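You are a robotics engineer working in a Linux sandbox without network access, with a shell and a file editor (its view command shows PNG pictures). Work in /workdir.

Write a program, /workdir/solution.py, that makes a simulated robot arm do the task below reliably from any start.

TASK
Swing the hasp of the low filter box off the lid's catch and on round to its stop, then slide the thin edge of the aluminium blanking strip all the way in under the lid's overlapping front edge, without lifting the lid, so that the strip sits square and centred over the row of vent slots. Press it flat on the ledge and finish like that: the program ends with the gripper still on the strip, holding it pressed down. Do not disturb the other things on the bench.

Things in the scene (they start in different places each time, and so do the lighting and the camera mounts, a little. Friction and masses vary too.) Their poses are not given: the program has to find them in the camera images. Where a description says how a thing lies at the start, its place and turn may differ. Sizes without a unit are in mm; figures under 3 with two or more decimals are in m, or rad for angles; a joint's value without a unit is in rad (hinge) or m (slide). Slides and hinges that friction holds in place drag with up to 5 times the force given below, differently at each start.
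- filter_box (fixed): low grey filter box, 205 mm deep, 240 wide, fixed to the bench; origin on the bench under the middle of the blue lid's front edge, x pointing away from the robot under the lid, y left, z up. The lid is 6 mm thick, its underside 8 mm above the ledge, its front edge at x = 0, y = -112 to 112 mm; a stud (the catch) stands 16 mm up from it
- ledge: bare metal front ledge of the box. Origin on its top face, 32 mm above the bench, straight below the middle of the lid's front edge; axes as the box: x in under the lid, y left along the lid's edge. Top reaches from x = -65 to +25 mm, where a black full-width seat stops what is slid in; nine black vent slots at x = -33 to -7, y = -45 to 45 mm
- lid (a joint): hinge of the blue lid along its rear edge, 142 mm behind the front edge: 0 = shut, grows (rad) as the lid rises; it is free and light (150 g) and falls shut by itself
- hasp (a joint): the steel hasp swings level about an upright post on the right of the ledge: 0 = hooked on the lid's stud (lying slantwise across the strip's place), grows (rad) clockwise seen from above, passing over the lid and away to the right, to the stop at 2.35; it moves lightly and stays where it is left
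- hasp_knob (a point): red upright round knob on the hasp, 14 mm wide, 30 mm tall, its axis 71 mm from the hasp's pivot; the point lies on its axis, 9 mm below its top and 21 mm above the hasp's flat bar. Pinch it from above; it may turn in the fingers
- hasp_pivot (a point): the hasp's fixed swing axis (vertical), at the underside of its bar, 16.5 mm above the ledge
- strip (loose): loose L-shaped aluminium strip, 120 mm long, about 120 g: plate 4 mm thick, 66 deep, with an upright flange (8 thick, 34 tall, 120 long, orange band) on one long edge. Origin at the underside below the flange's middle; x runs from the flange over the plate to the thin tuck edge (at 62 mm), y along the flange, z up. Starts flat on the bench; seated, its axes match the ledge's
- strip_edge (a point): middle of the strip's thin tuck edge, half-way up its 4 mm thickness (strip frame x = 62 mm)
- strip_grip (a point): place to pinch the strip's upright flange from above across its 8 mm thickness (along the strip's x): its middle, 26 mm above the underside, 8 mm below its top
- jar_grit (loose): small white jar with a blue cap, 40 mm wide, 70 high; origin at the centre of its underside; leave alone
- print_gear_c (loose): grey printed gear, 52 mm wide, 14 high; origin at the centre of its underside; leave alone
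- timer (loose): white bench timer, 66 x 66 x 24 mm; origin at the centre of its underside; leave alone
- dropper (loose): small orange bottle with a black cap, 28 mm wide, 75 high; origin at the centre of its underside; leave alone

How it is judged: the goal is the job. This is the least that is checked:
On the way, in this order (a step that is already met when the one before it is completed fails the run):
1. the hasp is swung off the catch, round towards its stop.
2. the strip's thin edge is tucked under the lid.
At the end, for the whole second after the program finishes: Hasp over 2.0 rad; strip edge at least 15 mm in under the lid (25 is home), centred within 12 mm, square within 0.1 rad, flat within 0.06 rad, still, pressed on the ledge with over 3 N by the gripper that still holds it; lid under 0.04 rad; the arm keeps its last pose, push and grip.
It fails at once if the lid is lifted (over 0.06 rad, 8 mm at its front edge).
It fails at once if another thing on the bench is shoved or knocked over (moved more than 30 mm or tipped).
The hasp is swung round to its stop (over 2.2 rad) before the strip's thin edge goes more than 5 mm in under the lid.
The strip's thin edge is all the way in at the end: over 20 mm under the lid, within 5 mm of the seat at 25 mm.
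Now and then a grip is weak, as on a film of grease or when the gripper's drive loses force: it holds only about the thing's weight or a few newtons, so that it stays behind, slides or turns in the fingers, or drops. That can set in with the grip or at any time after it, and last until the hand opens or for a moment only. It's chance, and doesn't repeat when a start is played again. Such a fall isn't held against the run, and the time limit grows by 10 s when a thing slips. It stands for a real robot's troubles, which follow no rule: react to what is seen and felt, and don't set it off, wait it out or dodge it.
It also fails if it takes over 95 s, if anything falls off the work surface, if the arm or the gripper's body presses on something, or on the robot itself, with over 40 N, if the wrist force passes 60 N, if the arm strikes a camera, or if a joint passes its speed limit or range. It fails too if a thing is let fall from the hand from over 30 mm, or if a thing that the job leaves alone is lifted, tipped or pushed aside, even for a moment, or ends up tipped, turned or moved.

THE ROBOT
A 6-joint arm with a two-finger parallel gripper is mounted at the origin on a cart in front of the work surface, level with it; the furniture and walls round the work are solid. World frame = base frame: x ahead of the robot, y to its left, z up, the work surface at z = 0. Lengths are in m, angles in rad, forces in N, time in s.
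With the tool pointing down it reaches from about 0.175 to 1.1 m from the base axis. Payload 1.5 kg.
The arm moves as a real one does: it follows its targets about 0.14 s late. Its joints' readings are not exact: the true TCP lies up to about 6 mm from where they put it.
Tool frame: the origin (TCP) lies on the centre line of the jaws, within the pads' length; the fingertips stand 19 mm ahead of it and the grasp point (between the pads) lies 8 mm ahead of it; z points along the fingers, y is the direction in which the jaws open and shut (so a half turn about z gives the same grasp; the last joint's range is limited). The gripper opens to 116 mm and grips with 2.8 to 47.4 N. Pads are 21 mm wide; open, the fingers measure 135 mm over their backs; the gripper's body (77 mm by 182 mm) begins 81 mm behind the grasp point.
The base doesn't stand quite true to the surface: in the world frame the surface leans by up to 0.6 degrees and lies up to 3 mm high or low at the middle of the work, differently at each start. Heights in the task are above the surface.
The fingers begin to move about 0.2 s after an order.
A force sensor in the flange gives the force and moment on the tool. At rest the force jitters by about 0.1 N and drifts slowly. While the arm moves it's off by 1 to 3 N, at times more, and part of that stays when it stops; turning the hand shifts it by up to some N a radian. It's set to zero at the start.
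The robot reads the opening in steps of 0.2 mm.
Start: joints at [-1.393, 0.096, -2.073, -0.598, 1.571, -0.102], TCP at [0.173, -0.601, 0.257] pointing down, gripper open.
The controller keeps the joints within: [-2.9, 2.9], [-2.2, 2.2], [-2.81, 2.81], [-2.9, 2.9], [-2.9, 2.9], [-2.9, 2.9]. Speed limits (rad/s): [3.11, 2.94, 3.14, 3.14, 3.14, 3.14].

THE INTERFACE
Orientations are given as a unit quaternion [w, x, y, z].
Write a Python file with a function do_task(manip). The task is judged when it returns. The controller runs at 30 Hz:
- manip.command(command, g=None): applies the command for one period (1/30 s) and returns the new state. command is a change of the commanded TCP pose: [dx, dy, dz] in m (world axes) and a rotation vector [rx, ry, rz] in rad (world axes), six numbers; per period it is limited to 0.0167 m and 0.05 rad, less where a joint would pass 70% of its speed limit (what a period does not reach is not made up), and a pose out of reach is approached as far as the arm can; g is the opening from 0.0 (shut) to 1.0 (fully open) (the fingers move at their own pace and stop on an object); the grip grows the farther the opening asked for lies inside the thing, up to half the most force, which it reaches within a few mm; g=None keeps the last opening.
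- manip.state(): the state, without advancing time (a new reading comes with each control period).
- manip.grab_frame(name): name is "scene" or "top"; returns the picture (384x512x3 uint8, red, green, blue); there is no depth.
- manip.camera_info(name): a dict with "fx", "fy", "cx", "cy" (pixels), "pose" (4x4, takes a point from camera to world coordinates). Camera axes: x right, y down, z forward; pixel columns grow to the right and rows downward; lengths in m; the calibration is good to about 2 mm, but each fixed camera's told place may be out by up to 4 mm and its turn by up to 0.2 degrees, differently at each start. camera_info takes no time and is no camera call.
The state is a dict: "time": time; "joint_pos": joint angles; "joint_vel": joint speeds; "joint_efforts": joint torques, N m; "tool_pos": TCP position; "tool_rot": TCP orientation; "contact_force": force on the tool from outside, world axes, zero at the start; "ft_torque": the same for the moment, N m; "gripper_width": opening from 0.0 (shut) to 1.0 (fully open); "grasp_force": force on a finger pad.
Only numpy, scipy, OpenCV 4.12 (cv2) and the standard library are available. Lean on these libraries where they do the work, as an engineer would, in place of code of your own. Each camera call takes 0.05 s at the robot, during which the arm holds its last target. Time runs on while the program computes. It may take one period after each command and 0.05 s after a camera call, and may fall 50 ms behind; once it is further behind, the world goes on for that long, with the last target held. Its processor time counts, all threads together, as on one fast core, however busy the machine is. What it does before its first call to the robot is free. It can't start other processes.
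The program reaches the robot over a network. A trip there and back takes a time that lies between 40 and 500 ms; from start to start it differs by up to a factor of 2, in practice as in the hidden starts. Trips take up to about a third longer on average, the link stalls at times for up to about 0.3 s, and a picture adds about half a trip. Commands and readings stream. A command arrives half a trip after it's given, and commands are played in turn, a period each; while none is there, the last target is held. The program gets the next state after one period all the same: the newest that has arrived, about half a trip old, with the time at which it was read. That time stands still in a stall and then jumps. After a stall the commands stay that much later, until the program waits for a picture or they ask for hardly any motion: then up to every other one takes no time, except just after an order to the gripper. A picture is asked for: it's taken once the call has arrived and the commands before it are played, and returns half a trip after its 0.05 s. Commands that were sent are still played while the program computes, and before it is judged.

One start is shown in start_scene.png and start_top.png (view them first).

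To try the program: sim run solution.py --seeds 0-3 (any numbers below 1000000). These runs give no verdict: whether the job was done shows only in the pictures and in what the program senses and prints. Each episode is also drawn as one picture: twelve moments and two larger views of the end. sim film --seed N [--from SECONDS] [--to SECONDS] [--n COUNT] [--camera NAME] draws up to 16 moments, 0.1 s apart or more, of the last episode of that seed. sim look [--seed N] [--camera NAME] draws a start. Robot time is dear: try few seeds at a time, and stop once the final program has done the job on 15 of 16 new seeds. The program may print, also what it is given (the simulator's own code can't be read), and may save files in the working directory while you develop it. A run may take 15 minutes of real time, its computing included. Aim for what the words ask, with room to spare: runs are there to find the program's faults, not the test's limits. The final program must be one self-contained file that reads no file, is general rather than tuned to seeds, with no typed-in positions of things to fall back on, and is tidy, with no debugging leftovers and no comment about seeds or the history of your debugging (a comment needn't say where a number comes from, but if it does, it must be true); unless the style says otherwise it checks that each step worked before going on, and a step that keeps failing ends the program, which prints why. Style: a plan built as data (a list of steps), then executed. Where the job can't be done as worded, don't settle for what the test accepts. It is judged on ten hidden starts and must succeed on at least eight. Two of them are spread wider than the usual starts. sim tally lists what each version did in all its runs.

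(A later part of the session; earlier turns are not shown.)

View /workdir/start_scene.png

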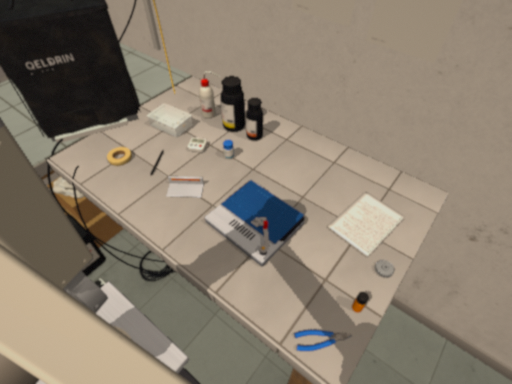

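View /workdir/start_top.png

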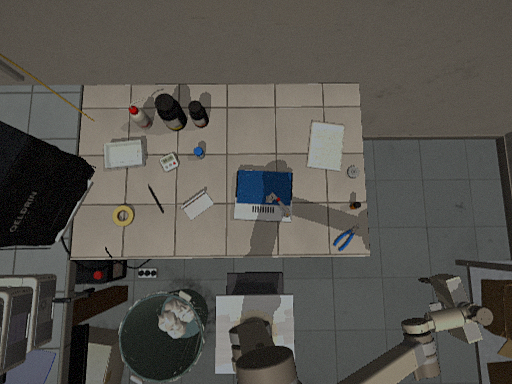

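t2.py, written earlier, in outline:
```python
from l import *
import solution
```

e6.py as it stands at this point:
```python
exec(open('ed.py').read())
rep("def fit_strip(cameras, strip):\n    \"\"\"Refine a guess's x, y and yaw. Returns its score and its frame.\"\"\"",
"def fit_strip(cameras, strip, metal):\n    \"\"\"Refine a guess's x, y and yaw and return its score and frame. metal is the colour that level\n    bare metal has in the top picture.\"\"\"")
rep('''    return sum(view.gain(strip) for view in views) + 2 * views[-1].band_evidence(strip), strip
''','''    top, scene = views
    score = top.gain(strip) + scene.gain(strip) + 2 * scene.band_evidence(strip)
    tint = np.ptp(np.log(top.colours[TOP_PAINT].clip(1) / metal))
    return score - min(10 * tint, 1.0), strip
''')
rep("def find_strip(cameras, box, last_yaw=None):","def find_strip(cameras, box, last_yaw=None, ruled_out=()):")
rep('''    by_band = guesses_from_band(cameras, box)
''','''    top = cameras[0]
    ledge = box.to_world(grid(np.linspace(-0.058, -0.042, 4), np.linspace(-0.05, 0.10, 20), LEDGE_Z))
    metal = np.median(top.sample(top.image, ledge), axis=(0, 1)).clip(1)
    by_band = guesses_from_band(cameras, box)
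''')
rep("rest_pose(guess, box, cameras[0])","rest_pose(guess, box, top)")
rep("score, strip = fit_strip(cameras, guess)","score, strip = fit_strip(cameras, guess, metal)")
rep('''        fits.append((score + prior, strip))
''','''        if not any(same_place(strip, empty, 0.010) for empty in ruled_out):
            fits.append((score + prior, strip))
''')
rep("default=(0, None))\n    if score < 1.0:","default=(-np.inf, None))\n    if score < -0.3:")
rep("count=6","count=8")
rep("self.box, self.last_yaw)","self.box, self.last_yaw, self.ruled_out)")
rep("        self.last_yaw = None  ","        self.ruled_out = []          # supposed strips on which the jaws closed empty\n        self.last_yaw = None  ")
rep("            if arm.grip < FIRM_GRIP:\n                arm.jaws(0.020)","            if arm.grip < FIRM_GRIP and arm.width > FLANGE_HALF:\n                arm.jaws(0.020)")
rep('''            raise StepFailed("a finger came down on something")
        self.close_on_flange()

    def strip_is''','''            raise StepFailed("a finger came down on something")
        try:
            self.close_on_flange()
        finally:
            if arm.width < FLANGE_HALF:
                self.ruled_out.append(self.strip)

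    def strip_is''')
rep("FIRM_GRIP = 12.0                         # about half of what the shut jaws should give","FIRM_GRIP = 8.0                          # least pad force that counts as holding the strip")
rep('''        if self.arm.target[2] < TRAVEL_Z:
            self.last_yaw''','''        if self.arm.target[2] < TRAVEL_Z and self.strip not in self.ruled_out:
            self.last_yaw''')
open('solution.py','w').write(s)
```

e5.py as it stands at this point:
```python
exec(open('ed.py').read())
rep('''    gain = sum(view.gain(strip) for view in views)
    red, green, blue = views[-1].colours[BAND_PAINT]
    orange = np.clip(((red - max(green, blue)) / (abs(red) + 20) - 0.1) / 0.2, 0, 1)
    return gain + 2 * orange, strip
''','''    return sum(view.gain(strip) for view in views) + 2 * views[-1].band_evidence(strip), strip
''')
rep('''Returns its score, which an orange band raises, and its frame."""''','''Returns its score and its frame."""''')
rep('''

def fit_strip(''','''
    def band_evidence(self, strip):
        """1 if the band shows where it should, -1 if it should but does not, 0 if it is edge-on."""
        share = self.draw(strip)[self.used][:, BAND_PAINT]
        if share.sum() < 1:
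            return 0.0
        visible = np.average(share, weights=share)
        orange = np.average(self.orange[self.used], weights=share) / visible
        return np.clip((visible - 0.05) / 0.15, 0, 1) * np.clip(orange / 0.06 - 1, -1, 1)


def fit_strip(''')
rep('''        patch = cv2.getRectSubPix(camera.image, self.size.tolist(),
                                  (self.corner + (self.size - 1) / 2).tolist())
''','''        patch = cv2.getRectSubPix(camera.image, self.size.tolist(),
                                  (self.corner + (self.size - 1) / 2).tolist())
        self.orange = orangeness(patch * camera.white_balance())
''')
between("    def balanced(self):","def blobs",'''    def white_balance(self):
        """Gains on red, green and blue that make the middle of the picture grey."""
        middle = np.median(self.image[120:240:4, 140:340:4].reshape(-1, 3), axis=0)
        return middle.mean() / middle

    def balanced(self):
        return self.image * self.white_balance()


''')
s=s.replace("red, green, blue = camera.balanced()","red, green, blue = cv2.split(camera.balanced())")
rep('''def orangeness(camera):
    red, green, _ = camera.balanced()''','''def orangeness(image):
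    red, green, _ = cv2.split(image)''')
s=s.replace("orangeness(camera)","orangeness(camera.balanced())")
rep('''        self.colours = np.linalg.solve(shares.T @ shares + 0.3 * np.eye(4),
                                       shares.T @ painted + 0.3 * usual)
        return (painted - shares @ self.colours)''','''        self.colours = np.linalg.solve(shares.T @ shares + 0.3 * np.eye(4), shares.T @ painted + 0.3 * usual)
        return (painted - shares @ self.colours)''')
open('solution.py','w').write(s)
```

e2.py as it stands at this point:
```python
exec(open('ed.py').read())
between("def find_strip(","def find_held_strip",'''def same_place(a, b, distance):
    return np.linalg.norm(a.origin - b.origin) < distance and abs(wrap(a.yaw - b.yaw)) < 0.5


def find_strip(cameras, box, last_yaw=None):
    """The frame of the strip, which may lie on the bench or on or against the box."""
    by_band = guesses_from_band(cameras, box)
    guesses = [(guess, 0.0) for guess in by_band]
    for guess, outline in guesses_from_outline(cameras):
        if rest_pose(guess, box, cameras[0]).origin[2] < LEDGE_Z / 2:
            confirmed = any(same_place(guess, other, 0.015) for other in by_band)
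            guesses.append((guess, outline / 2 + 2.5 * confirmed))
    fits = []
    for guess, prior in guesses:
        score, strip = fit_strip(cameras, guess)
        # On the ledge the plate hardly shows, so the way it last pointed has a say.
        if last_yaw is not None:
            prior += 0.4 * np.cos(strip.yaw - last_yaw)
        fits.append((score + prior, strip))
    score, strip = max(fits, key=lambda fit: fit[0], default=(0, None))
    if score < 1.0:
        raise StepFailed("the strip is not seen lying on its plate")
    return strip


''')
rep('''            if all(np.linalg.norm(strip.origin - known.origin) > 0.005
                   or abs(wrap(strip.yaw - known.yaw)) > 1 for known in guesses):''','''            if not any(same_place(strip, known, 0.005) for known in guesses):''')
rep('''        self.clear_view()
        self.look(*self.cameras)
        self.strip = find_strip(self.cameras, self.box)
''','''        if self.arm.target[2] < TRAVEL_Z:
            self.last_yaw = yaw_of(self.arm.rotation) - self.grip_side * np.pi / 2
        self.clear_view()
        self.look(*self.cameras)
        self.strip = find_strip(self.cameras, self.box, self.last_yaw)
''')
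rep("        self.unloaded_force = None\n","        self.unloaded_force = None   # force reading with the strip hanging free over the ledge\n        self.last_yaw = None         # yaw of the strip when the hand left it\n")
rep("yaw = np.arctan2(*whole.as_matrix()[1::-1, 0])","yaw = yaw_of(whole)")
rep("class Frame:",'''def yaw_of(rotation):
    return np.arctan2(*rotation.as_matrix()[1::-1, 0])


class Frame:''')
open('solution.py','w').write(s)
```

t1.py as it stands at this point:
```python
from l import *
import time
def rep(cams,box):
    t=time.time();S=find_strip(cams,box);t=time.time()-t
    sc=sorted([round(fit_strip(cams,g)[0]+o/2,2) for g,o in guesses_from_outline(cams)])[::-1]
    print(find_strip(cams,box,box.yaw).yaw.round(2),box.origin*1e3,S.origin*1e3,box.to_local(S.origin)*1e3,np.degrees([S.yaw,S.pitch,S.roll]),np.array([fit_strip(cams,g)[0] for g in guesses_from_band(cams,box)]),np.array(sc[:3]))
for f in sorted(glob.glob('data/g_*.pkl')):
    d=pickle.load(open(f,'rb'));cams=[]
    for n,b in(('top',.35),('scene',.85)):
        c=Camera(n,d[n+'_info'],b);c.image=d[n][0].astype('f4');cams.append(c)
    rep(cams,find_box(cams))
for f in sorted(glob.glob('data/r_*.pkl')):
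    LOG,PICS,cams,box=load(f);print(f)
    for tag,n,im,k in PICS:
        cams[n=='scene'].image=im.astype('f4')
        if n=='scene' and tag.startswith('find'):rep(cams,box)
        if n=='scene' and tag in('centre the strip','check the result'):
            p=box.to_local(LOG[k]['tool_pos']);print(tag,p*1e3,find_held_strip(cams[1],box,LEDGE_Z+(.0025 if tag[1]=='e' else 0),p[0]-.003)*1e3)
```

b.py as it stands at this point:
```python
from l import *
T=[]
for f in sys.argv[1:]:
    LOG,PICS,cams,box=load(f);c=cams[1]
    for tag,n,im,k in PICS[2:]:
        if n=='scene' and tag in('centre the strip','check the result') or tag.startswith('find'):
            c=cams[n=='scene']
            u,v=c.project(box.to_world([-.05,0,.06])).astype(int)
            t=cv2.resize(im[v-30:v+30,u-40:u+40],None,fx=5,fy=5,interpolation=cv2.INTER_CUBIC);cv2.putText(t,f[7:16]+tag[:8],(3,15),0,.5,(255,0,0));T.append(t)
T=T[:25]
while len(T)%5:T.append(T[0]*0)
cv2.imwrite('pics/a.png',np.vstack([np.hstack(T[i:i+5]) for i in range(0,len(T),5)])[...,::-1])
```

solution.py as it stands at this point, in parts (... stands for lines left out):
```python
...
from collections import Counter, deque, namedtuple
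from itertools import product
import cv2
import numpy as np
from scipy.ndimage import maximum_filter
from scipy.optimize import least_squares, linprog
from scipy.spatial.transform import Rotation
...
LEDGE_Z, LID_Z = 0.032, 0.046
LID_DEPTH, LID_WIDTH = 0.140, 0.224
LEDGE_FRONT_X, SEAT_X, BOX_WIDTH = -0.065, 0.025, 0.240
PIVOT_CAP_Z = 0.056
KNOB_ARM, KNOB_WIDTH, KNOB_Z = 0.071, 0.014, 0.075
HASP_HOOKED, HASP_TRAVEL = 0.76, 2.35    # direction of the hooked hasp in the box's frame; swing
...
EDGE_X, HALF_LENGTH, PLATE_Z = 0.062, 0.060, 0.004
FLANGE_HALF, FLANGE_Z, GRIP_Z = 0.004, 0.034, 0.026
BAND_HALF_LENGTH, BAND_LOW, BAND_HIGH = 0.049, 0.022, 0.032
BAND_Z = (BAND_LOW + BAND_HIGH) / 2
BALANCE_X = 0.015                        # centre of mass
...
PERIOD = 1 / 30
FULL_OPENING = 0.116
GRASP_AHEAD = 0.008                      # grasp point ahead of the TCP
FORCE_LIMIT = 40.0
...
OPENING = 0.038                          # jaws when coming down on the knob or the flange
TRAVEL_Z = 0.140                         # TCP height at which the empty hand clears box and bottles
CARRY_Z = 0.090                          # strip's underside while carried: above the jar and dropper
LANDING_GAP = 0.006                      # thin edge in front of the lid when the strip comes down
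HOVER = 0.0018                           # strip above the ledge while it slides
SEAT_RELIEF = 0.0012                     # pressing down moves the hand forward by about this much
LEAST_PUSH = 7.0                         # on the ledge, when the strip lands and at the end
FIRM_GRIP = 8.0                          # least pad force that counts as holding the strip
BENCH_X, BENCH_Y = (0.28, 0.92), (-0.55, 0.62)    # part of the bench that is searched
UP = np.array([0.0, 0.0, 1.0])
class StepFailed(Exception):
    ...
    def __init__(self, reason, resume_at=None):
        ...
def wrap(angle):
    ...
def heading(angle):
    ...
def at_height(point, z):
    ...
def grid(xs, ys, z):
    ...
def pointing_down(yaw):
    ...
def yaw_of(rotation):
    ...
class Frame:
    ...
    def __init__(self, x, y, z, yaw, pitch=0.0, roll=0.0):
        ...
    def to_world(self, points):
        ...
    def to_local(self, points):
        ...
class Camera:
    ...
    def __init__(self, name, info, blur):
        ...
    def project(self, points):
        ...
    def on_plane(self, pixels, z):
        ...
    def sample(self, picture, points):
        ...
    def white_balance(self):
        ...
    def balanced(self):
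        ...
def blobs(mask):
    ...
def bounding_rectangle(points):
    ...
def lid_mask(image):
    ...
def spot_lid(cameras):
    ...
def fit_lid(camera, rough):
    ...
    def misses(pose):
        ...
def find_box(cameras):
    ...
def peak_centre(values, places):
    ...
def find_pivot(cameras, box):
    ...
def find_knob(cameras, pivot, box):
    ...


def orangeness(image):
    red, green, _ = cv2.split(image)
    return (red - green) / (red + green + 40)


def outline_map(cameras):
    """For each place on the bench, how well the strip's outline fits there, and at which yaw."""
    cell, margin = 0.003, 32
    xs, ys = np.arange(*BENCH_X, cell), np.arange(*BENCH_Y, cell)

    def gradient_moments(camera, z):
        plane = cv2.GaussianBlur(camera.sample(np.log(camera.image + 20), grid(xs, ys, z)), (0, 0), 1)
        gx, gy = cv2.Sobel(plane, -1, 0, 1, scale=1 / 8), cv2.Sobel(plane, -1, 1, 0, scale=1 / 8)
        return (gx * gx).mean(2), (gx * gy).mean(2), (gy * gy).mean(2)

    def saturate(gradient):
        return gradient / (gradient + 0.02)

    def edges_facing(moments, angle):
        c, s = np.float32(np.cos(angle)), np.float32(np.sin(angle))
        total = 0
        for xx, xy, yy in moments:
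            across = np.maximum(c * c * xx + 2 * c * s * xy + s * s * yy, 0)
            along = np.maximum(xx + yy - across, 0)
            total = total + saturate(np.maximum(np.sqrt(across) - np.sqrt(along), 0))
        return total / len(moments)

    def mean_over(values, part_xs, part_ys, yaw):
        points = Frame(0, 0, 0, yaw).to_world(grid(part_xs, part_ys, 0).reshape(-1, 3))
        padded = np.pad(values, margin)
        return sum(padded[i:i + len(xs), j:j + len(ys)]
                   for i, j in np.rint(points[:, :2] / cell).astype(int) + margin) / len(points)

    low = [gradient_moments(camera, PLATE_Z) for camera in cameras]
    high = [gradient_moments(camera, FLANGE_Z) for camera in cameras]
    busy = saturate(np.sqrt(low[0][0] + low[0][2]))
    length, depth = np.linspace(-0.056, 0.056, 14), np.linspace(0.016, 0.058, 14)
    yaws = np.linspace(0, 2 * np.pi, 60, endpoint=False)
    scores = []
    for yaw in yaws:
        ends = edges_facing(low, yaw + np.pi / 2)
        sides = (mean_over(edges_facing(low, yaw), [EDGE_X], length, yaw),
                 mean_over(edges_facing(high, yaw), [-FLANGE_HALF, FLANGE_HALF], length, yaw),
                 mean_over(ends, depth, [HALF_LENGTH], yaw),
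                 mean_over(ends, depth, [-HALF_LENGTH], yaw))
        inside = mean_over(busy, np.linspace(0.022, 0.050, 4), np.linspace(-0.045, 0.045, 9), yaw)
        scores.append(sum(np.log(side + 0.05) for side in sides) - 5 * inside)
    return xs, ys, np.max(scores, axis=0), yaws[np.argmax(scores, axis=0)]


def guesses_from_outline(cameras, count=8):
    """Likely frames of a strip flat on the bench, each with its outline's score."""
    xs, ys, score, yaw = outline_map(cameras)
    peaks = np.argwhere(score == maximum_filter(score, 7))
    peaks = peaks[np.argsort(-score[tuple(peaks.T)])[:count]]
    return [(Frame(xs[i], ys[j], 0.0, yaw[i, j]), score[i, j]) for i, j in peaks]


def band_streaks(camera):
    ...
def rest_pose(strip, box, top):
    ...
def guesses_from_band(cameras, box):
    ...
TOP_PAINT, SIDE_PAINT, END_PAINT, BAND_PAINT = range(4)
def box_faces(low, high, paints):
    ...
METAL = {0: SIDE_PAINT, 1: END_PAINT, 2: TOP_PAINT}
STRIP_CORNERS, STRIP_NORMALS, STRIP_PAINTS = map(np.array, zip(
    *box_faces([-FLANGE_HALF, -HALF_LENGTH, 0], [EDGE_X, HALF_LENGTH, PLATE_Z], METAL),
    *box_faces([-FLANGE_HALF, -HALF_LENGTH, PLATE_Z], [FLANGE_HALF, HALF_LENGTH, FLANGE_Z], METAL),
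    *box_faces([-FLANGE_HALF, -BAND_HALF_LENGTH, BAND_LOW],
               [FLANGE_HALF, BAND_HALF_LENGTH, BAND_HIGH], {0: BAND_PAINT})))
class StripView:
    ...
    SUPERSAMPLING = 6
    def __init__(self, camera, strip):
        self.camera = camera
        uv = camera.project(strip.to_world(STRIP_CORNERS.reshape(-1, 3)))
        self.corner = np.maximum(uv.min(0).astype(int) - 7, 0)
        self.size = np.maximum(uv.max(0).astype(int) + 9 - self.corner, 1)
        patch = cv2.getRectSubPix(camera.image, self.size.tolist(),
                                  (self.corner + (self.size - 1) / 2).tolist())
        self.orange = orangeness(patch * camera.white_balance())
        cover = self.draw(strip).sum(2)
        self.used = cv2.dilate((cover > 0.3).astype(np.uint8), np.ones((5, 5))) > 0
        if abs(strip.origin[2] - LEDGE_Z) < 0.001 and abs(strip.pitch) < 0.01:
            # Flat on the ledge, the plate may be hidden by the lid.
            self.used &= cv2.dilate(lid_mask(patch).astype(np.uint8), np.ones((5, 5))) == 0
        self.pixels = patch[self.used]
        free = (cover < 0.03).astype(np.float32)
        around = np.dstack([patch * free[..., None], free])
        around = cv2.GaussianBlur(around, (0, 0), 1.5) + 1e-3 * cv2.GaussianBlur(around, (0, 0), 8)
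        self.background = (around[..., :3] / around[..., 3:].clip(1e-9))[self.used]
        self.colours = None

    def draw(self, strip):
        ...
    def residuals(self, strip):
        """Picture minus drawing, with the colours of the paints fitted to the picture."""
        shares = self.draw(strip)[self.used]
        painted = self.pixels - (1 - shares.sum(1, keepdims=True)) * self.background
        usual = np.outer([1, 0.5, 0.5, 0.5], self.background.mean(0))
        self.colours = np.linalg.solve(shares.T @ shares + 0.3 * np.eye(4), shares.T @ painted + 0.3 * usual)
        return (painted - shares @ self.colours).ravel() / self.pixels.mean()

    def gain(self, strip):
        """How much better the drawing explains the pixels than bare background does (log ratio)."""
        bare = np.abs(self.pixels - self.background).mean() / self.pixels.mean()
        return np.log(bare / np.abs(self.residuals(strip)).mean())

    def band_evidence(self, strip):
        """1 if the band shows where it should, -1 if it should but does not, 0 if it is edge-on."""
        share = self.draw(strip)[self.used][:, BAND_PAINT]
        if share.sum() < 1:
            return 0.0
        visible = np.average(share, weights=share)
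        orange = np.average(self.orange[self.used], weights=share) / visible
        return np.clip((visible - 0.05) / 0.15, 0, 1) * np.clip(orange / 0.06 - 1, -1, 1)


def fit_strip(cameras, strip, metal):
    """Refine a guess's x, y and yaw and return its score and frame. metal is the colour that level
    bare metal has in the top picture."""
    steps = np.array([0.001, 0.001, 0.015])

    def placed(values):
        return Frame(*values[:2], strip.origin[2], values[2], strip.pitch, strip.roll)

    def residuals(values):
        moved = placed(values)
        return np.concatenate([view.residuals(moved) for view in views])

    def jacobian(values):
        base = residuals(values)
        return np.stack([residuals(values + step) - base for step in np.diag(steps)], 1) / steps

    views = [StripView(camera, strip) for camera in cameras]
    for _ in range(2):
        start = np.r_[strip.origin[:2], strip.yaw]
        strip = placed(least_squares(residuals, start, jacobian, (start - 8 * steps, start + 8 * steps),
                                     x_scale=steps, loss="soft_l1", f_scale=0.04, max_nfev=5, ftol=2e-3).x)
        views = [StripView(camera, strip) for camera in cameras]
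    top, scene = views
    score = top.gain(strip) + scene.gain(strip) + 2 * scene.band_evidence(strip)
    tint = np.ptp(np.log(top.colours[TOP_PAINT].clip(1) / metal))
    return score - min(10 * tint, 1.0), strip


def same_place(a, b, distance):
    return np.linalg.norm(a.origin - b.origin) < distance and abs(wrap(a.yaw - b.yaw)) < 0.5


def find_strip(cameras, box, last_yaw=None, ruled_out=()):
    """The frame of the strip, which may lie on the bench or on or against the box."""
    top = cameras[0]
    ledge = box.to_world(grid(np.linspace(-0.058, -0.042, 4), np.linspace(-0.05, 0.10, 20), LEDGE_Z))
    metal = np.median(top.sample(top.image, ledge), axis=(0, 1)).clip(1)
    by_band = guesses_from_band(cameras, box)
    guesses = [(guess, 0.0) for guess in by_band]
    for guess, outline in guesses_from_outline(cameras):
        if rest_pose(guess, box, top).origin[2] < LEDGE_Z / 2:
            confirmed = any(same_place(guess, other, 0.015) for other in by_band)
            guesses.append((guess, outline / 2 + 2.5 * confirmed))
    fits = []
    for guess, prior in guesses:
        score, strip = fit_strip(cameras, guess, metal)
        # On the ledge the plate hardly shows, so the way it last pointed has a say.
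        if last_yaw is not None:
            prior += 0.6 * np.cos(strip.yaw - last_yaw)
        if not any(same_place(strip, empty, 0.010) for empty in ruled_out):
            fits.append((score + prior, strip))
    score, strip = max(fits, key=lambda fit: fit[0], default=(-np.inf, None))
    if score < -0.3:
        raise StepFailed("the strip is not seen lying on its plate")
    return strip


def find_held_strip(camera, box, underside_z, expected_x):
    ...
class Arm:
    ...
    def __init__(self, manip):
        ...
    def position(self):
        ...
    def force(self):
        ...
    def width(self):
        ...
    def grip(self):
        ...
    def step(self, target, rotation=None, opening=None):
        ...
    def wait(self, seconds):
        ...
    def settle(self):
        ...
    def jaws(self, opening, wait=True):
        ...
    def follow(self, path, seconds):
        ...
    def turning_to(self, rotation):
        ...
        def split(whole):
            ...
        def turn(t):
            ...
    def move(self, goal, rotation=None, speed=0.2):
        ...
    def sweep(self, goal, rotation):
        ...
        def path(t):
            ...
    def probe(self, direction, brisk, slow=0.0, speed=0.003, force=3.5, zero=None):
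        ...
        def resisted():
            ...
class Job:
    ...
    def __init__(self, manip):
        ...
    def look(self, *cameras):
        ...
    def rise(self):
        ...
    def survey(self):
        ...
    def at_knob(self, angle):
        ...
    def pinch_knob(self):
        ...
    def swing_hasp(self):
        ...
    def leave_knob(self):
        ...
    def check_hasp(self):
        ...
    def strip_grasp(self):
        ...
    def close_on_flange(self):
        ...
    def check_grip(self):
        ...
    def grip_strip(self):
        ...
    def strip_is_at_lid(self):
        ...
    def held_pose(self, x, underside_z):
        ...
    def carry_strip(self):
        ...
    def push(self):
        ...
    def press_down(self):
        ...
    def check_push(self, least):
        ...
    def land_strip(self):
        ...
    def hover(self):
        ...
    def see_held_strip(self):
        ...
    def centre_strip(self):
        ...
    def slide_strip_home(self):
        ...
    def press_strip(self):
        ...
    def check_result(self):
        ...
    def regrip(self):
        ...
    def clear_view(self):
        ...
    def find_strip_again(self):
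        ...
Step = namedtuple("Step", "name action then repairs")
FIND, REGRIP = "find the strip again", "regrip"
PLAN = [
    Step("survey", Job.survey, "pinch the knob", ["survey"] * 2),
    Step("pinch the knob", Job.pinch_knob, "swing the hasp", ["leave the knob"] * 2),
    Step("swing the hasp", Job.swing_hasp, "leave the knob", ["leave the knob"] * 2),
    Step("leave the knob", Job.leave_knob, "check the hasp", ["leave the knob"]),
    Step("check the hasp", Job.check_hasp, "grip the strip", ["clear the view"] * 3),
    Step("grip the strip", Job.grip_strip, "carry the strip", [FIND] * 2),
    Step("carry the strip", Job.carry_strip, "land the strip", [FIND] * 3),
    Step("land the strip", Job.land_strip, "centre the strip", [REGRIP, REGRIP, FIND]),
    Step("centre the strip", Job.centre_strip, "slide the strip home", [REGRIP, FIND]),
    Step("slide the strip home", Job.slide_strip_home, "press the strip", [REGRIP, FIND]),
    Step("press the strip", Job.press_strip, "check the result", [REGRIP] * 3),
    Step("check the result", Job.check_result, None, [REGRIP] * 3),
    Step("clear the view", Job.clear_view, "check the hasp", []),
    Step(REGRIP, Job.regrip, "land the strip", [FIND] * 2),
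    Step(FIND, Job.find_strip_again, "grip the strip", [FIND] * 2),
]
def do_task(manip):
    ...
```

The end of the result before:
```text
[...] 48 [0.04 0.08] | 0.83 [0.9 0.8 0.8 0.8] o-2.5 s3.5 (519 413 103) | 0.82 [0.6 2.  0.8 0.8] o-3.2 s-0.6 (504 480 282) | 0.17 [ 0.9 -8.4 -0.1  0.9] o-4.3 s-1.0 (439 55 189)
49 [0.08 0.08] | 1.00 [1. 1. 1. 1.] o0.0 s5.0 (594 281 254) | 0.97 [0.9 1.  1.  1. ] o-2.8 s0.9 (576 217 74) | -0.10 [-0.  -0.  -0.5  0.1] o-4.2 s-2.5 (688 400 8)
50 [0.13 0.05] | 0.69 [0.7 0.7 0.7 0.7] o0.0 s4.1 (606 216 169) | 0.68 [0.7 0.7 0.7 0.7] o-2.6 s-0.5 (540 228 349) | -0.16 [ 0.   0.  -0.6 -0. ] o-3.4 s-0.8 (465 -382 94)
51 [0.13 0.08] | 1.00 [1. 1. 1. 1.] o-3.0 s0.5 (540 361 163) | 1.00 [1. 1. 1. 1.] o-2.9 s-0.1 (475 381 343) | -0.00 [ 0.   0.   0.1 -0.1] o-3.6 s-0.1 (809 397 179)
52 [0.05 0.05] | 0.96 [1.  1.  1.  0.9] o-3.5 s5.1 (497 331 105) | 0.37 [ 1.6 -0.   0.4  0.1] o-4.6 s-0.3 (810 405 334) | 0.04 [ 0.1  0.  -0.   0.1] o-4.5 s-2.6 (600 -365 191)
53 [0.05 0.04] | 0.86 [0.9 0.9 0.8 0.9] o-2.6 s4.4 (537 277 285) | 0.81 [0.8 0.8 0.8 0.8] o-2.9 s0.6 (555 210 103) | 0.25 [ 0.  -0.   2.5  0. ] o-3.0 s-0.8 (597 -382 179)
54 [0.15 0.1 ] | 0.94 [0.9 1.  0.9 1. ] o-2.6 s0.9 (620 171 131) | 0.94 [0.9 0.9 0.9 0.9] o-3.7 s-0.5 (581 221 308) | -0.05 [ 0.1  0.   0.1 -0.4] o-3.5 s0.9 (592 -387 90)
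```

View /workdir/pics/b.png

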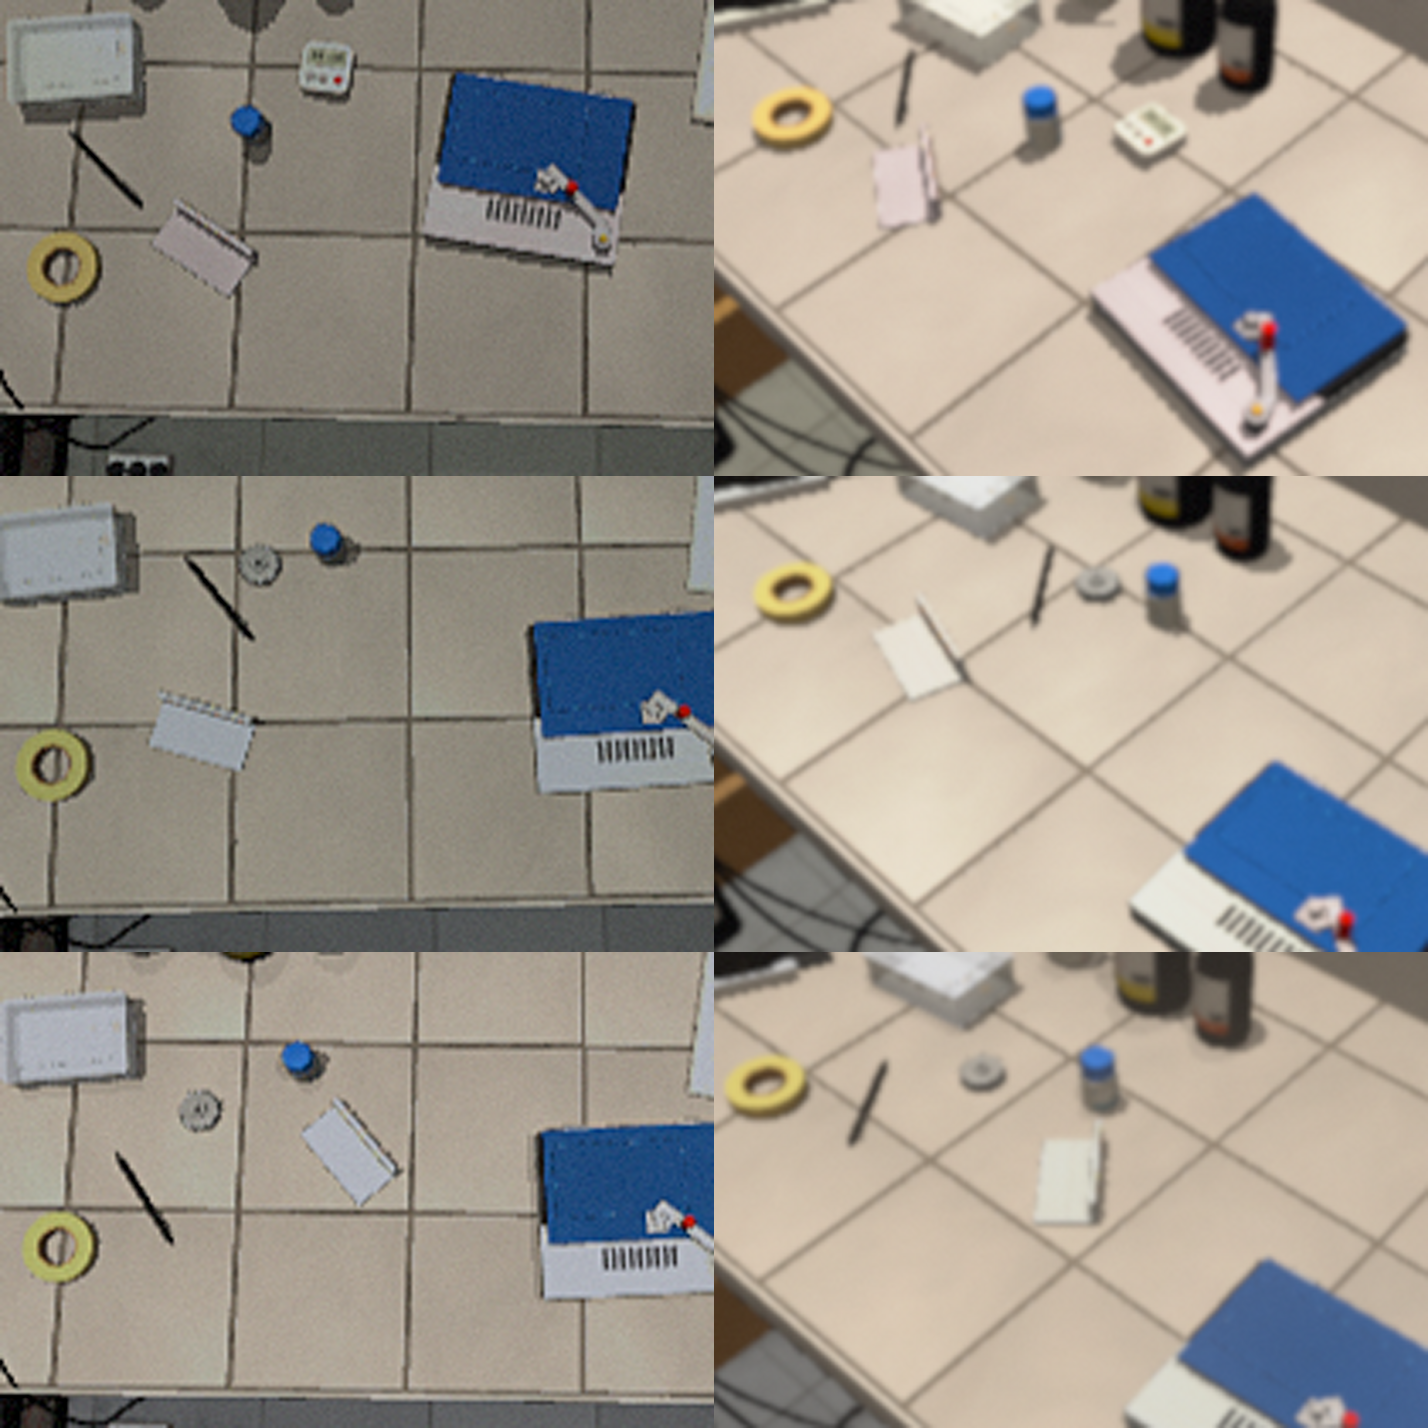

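```bash
cd /workdir; cat > e7.py <<'E'
exec(open('ed.py').read())
rep('''def outline_map(cameras):''','''class MetalTint:
    """How far places have the tint of the ledge's bare metal (1) rather than the bench's (0).
    The strip is of the same metal, and shadows hardly change a tint."""

    def __init__(self, cameras, box):
        ledge = box.to_world(grid(np.linspace(-0.060, -0.046, 4), np.linspace(-0.07, 0.11, 20), LEDGE_Z))
        bench = grid(np.linspace(*BENCH_X, 50), np.linspace(*BENCH_Y, 80), 0.0)
        self.maps = []
        self.scale = 3e-4
        for camera in cameras:
            tint = np.log(camera.image + 10)
            tint -= tint.mean(2, keepdims=True)
            tint -= np.median(camera.sample(tint, bench), axis=(0, 1))
            metal = np.median(camera.sample(tint, ledge), axis=(0, 1))
            self.maps.append((camera, tint @ metal))
            self.scale += metal @ metal

    def at(self, points):
        return sum(camera.sample(values, points) for camera, values in self.maps) / self.scale

    def contrast(self, strip):
        """1 where a strip's plate would be a patch of metal with none on any side of it."""
        def median(x_range, y_range):
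            places = grid(np.linspace(*x_range, 8), np.linspace(*y_range, 12), PLATE_Z)
            return np.median(self.at(strip.to_world(places)))

        depth, length = (0.022, 0.055), (-0.05, 0.05)
        around = np.array([median((0.072, 0.085), length), median((-0.060, -0.025), length),
                           median(depth, (0.070, 0.085)), median(depth, (-0.085, -0.070))])
        return np.mean((min(median(depth, length), 1.0) - around).clip(0, 1))


def outline_map(cameras, tint):''')
rep('''    length, depth = np.linspace(-0.056''','''    metal = (1 - np.abs(cv2.GaussianBlur(tint.at(grid(xs, ys, PLATE_Z)), (0, 0), 1.5) - 1)).clip(0)
    plate_like = 1.5 * metal - 5 * busy
    length, depth = np.linspace(-0.056''')
rep("inside = mean_over(busy,","inside = mean_over(plate_like,")
rep("for side in sides) - 5 * inside)","for side in sides) + inside)")
rep("def guesses_from_outline(cameras, count=8):","def guesses_from_outline(cameras, tint, count=10):")
rep("outline_map(cameras)\n","outline_map(cameras, tint)\n")
between("def fit_strip(","    steps = np","def fit_strip(cameras, strip):\n    \"\"\"Refine a guess's x, y and yaw. Returns how well it matches the pictures, and its frame.\"\"\"\n")
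between("    top, scene = views\n","def same_place",'''    return sum(view.gain(strip) for view in views) + 2 * views[-1].band_evidence(strip), strip


''')
between("    top = cameras[0]\n    ledge","    by_band =","    tint = MetalTint(cameras, box)\n")
rep("guesses_from_outline(cameras):\n        if rest_pose(guess, box, top)","guesses_from_outline(cameras, tint):\n        if rest_pose(guess, box, cameras[0])")
rep("outline / 2 + 2.5 * confirmed","outline / 2 + 1.5 * confirmed")
rep("fit_strip(cameras, guess, metal)\n","fit_strip(cameras, guess)\n        score += 3 * tint.contrast(strip)\n")
rep("if score < -0.3:","if score < 0.5:")
between("        share = self.draw(strip)[self.used][:, BAND_PAINT]","def fit_strip",'''        shares = self.draw(strip)[self.used]
        band = shares[:, BAND_PAINT]
        if band.sum() < 1:
            return 0.0
        orange = self.orange[self.used]
        orange = orange - np.average(orange, weights=shares[:, TOP_PAINT] ** 4 + 1e-6)
        visible = np.average(band, weights=band)
        strength = np.average(orange, weights=band) / visible
        return np.clip((visible - 0.05) / 0.25, 0, 1) * np.clip(strength / 0.05 - 1, -1, 1)


''')
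rep('''        self.colours = np.linalg.solve(shares.T @ shares + 0.3 * np.eye(4), shares.T @ painted + 0.3 * usual)
        return (painted - shares @ self.colours)''','''        colours = np.linalg.solve(shares.T @ shares + 0.3 * np.eye(4), shares.T @ painted + 0.3 * usual)
        return (painted - shares @ colours)''')
rep("        self.colours = None\n","")
open('solution.py','w').write(s)
E
python3 e7.py; cat > t4.py <<'E'
from t2 import *
import time,inspect
src=inspect.getsource(find_strip).replace("    score, strip = max(","    FITS[:]=fits\n    score, strip = max(");FITS=[];exec(src)
def more():
    yield from starts()
    for f in sorted(glob.glob('data/r_*.pkl')):
        LOG,PICS,cams,box=load(f);yield cams,box
        for tag,n,im,k in PICS:
            cams[n=='scene'].image=im.astype('f4')
            if n=='scene' and tag.startswith('find'):print('refind');yield cams,box;break
T=[]
for i,(cams,box) in enumerate(more()):
    t=time.time()
    try:S=find_strip(cams,box)
    except StepFailed:print('FAIL')
    t=time.time()-t
    FITS.sort(key=lambda f:-f[0]);S=FITS[0][1];o=[f for f in FITS if not same_place(f[1],S,.02)]
    far=[f[0] for f in o if np.linalg.norm(f[1].origin-S.origin)>.09]
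    print(i,'%.1fs best %.1f next %.1f far %.1f'%(t,FITS[0][0],o[0][0],max(far)),end='\n' if i%2 else '   |   ')
    r=[]
    for c in cams:
        u,v=c.project(S.to_world([.03,0,.01])).astype(int);t=cv2.resize(c.image[v-24:v+24,u-24:u+24],None,fx=3,fy=3,interpolation=cv2.INTER_CUBIC).clip(0,255).astype('u1')
        for P in([0,.06,.034],[0,-.06,.034],[.062,.06,.004],[.062,-.06,.004]):
            q=(c.project(S.to_world(P))-[u-24,v-24]+.5)*3;cv2.circle(t,q.astype(int).tolist(),2,(255,0,0) if P[0]==0 else (0,160,0),-1)
        cv2.putText(t,str(i),(2,12),0,.45,(0,0,255));r.append(t)
    T.append(np.hstack(r))
while len(T)%7:T.append(T[0]*0)
cv2.imwrite('pics/a.png',np.vstack([np.hstack(T[i:i+7]) for i in range(0,len(T),7)])[...,::-1])
E
OMP_NUM_THREADS=1 python3 t4.py
```

View /workdir/pics/a.png

```text
0 0.8s best 8.1 next 3.8 far -0.8   |   1 0.8s best 8.2 next 3.6 far -0.4
2 0.7s best 8.7 next 3.5 far -0.9   |   3 0.7s best 7.8 next 3.8 far -2.0
4 0.8s best 8.7 next 3.6 far -0.7   |   5 0.8s best 8.4 next 2.8 far -0.3
6 0.7s best 8.2 next 3.4 far -0.3   |   7 0.8s best 8.7 next 4.1 far -0.3
8 0.8s best 8.9 next 4.0 far 0.7   |   9 0.7s best 9.2 next 3.9 far -0.6
Traceback (most recent call last):
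  File "/workdir/t4.py", line 19, in <module>
    print(i,'%.1fs best %.1f next %.1f far %.1f'%(t,FITS[0][0],o[0][0],max(far)),end='\n' if i%2 else '   |   ')
                                                                       ~~~^^^^^
ValueError: max() iterable argument is empty
```

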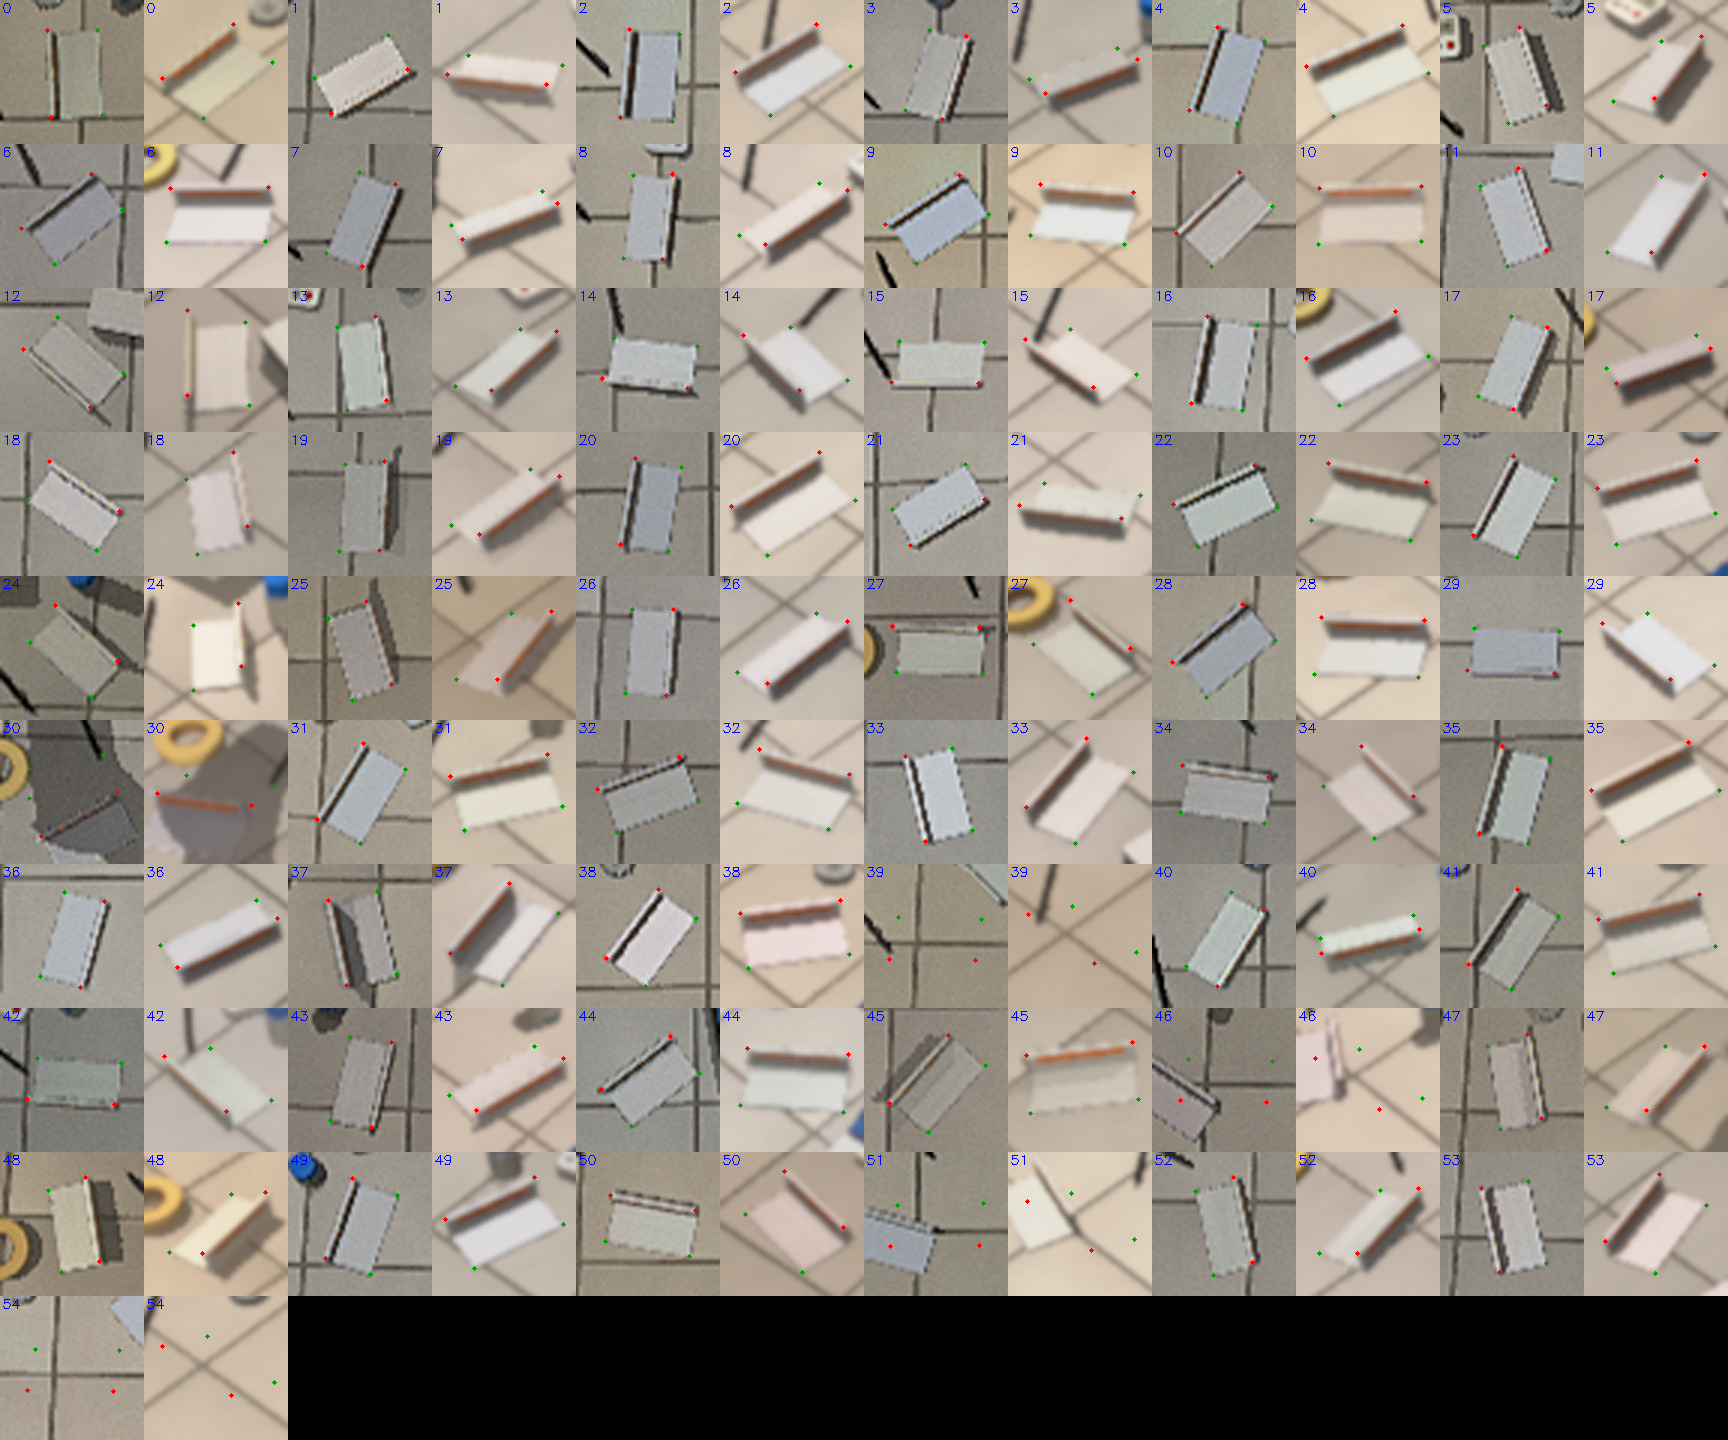

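```bash
cd /workdir; sed -i 's/max(far)/max(far,default=-9)/; s/o\[0\]\[0\]/(o[0][0] if o else -9)/' t4.py; OMP_NUM_THREADS=1 python3 t4.py
```

View /workdir/pics/a.png

```text
0 0.8s best 8.1 next 3.8 far -0.8   |   1 0.8s best 8.2 next 3.6 far -0.4
2 0.7s best 8.7 next 3.5 far -0.9   |   3 0.7s best 7.8 next 3.8 far -2.0
4 0.8s best 8.7 next 3.6 far -0.7   |   5 0.9s best 8.4 next 2.8 far -0.3
6 0.8s best 8.2 next 3.4 far -0.3   |   7 0.8s best 8.7 next 4.1 far -0.3
8 0.8s best 8.9 next 4.0 far 0.7   |   9 0.7s best 9.2 next 3.9 far -0.6
10 0.6s best 8.5 next 3.4 far -9.0   |   11 0.5s best 7.8 next 2.4 far -2.0
12 0.7s best 5.3 next 3.4 far -0.8   |   13 0.8s best 9.3 next 3.9 far 1.4
14 0.5s best 7.5 next 3.6 far -1.1   |   15 0.7s best 8.6 next 3.6 far -0.7
16 0.8s best 8.4 next 4.3 far -0.9   |   17 0.9s best 8.8 next 3.6 far 2.4
18 0.7s best 4.9 next 2.9 far 0.2   |   19 0.8s best 8.1 next 3.3 far 1.7
20 0.9s best 8.6 next 4.1 far -0.6   |   21 0.7s best 9.4 next 3.9 far -0.9
22 0.9s best 9.2 next 3.7 far -1.4   |   23 0.7s best 8.6 next 3.9 far -2.0
24 0.7s best 6.3 next 4.4 far -0.2   |   25 0.8s best 8.4 next 2.6 far 2.0
26 0.9s best 9.7 next 4.0 far 3.1   |   27 0.9s best 8.4 next 4.4 far 0.5
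28 0.8s best 8.0 next 4.3 far -0.5   |   29 0.6s best 7.5 next 3.6 far -0.8
30 0.8s best 4.5 next 3.8 far -0.1   |   31 0.7s best 9.2 next 3.5 far -0.4
32 0.6s best 8.3 next 3.4 far -0.3   |   33 0.7s best 9.4 next 3.8 far -1.8
34 0.6s best 7.5 next 2.6 far 0.5   |   35 0.7s best 9.1 next 4.2 far 0.0
36 0.8s best 9.2 next 4.1 far -0.2   |   37 0.7s best 6.0 next 4.0 far 0.1
38 0.6s best 8.6 next 3.8 far 0.3   |   39 0.6s best 3.4 next 2.5 far 1.1
40 0.7s best 8.4 next 3.4 far -0.9   |   41 0.8s best 7.7 next 4.2 far -0.0
42 0.6s best 8.0 next 3.3 far -1.9   |   43 0.6s best 8.1 next 3.2 far -2.1
44 0.6s best 8.4 next 4.2 far -0.5   |   45 0.7s best 6.7 next 2.9 far 0.9
46 0.6s best 2.9 next 1.8 far 0.9   |   47 0.9s best 7.9 next 4.2 far 0.1
48 0.7s best 8.1 next 3.1 far -2.6   |   49 0.7s best 9.0 next 3.3 far -1.7
50 0.9s best 7.6 next 3.5 far -0.8   |   51 0.7s best 6.3 next 4.9 far 2.8
52 0.7s best 8.2 next 3.6 far 0.6   |   53 0.8s best 7.7 next 3.5 far 1.9
54 0.6s best 5.2 next 5.1 far 0.4   |   55 0.7s best 5.3 next 2.7 far -0.4
56 0.7s best 8.2 next 3.4 far -0.3   |   57 0.6s best 5.6 next 2.2 far 1.2
58 0.6s best 5.2 next 5.1 far 0.4   |   refind
59 0.6s best 5.1 next 5.1 far 0.3
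60 0.7s best 7.8 next 3.8 far -2.0   |   61 0.7s best 9.5 next 4.5 far -1.7
62 0.6s best 8.7 next 3.5 far -1.3   |   63 0.6s best 5.5 next 3.4 far -0.9
refind
64 0.9s best 5.8 next 2.8 far -0.8   |   65 0.8s best 8.8 next 4.1 far -0.4
66 0.5s best 7.8 next 2.1 far -2.0   |   refind
67 0.6s best 7.7 next 2.3 far -0.5
68 0.8s best 8.7 next 3.6 far -0.2   |   69 0.8s best 8.4 next 2.8 far -0.4
```

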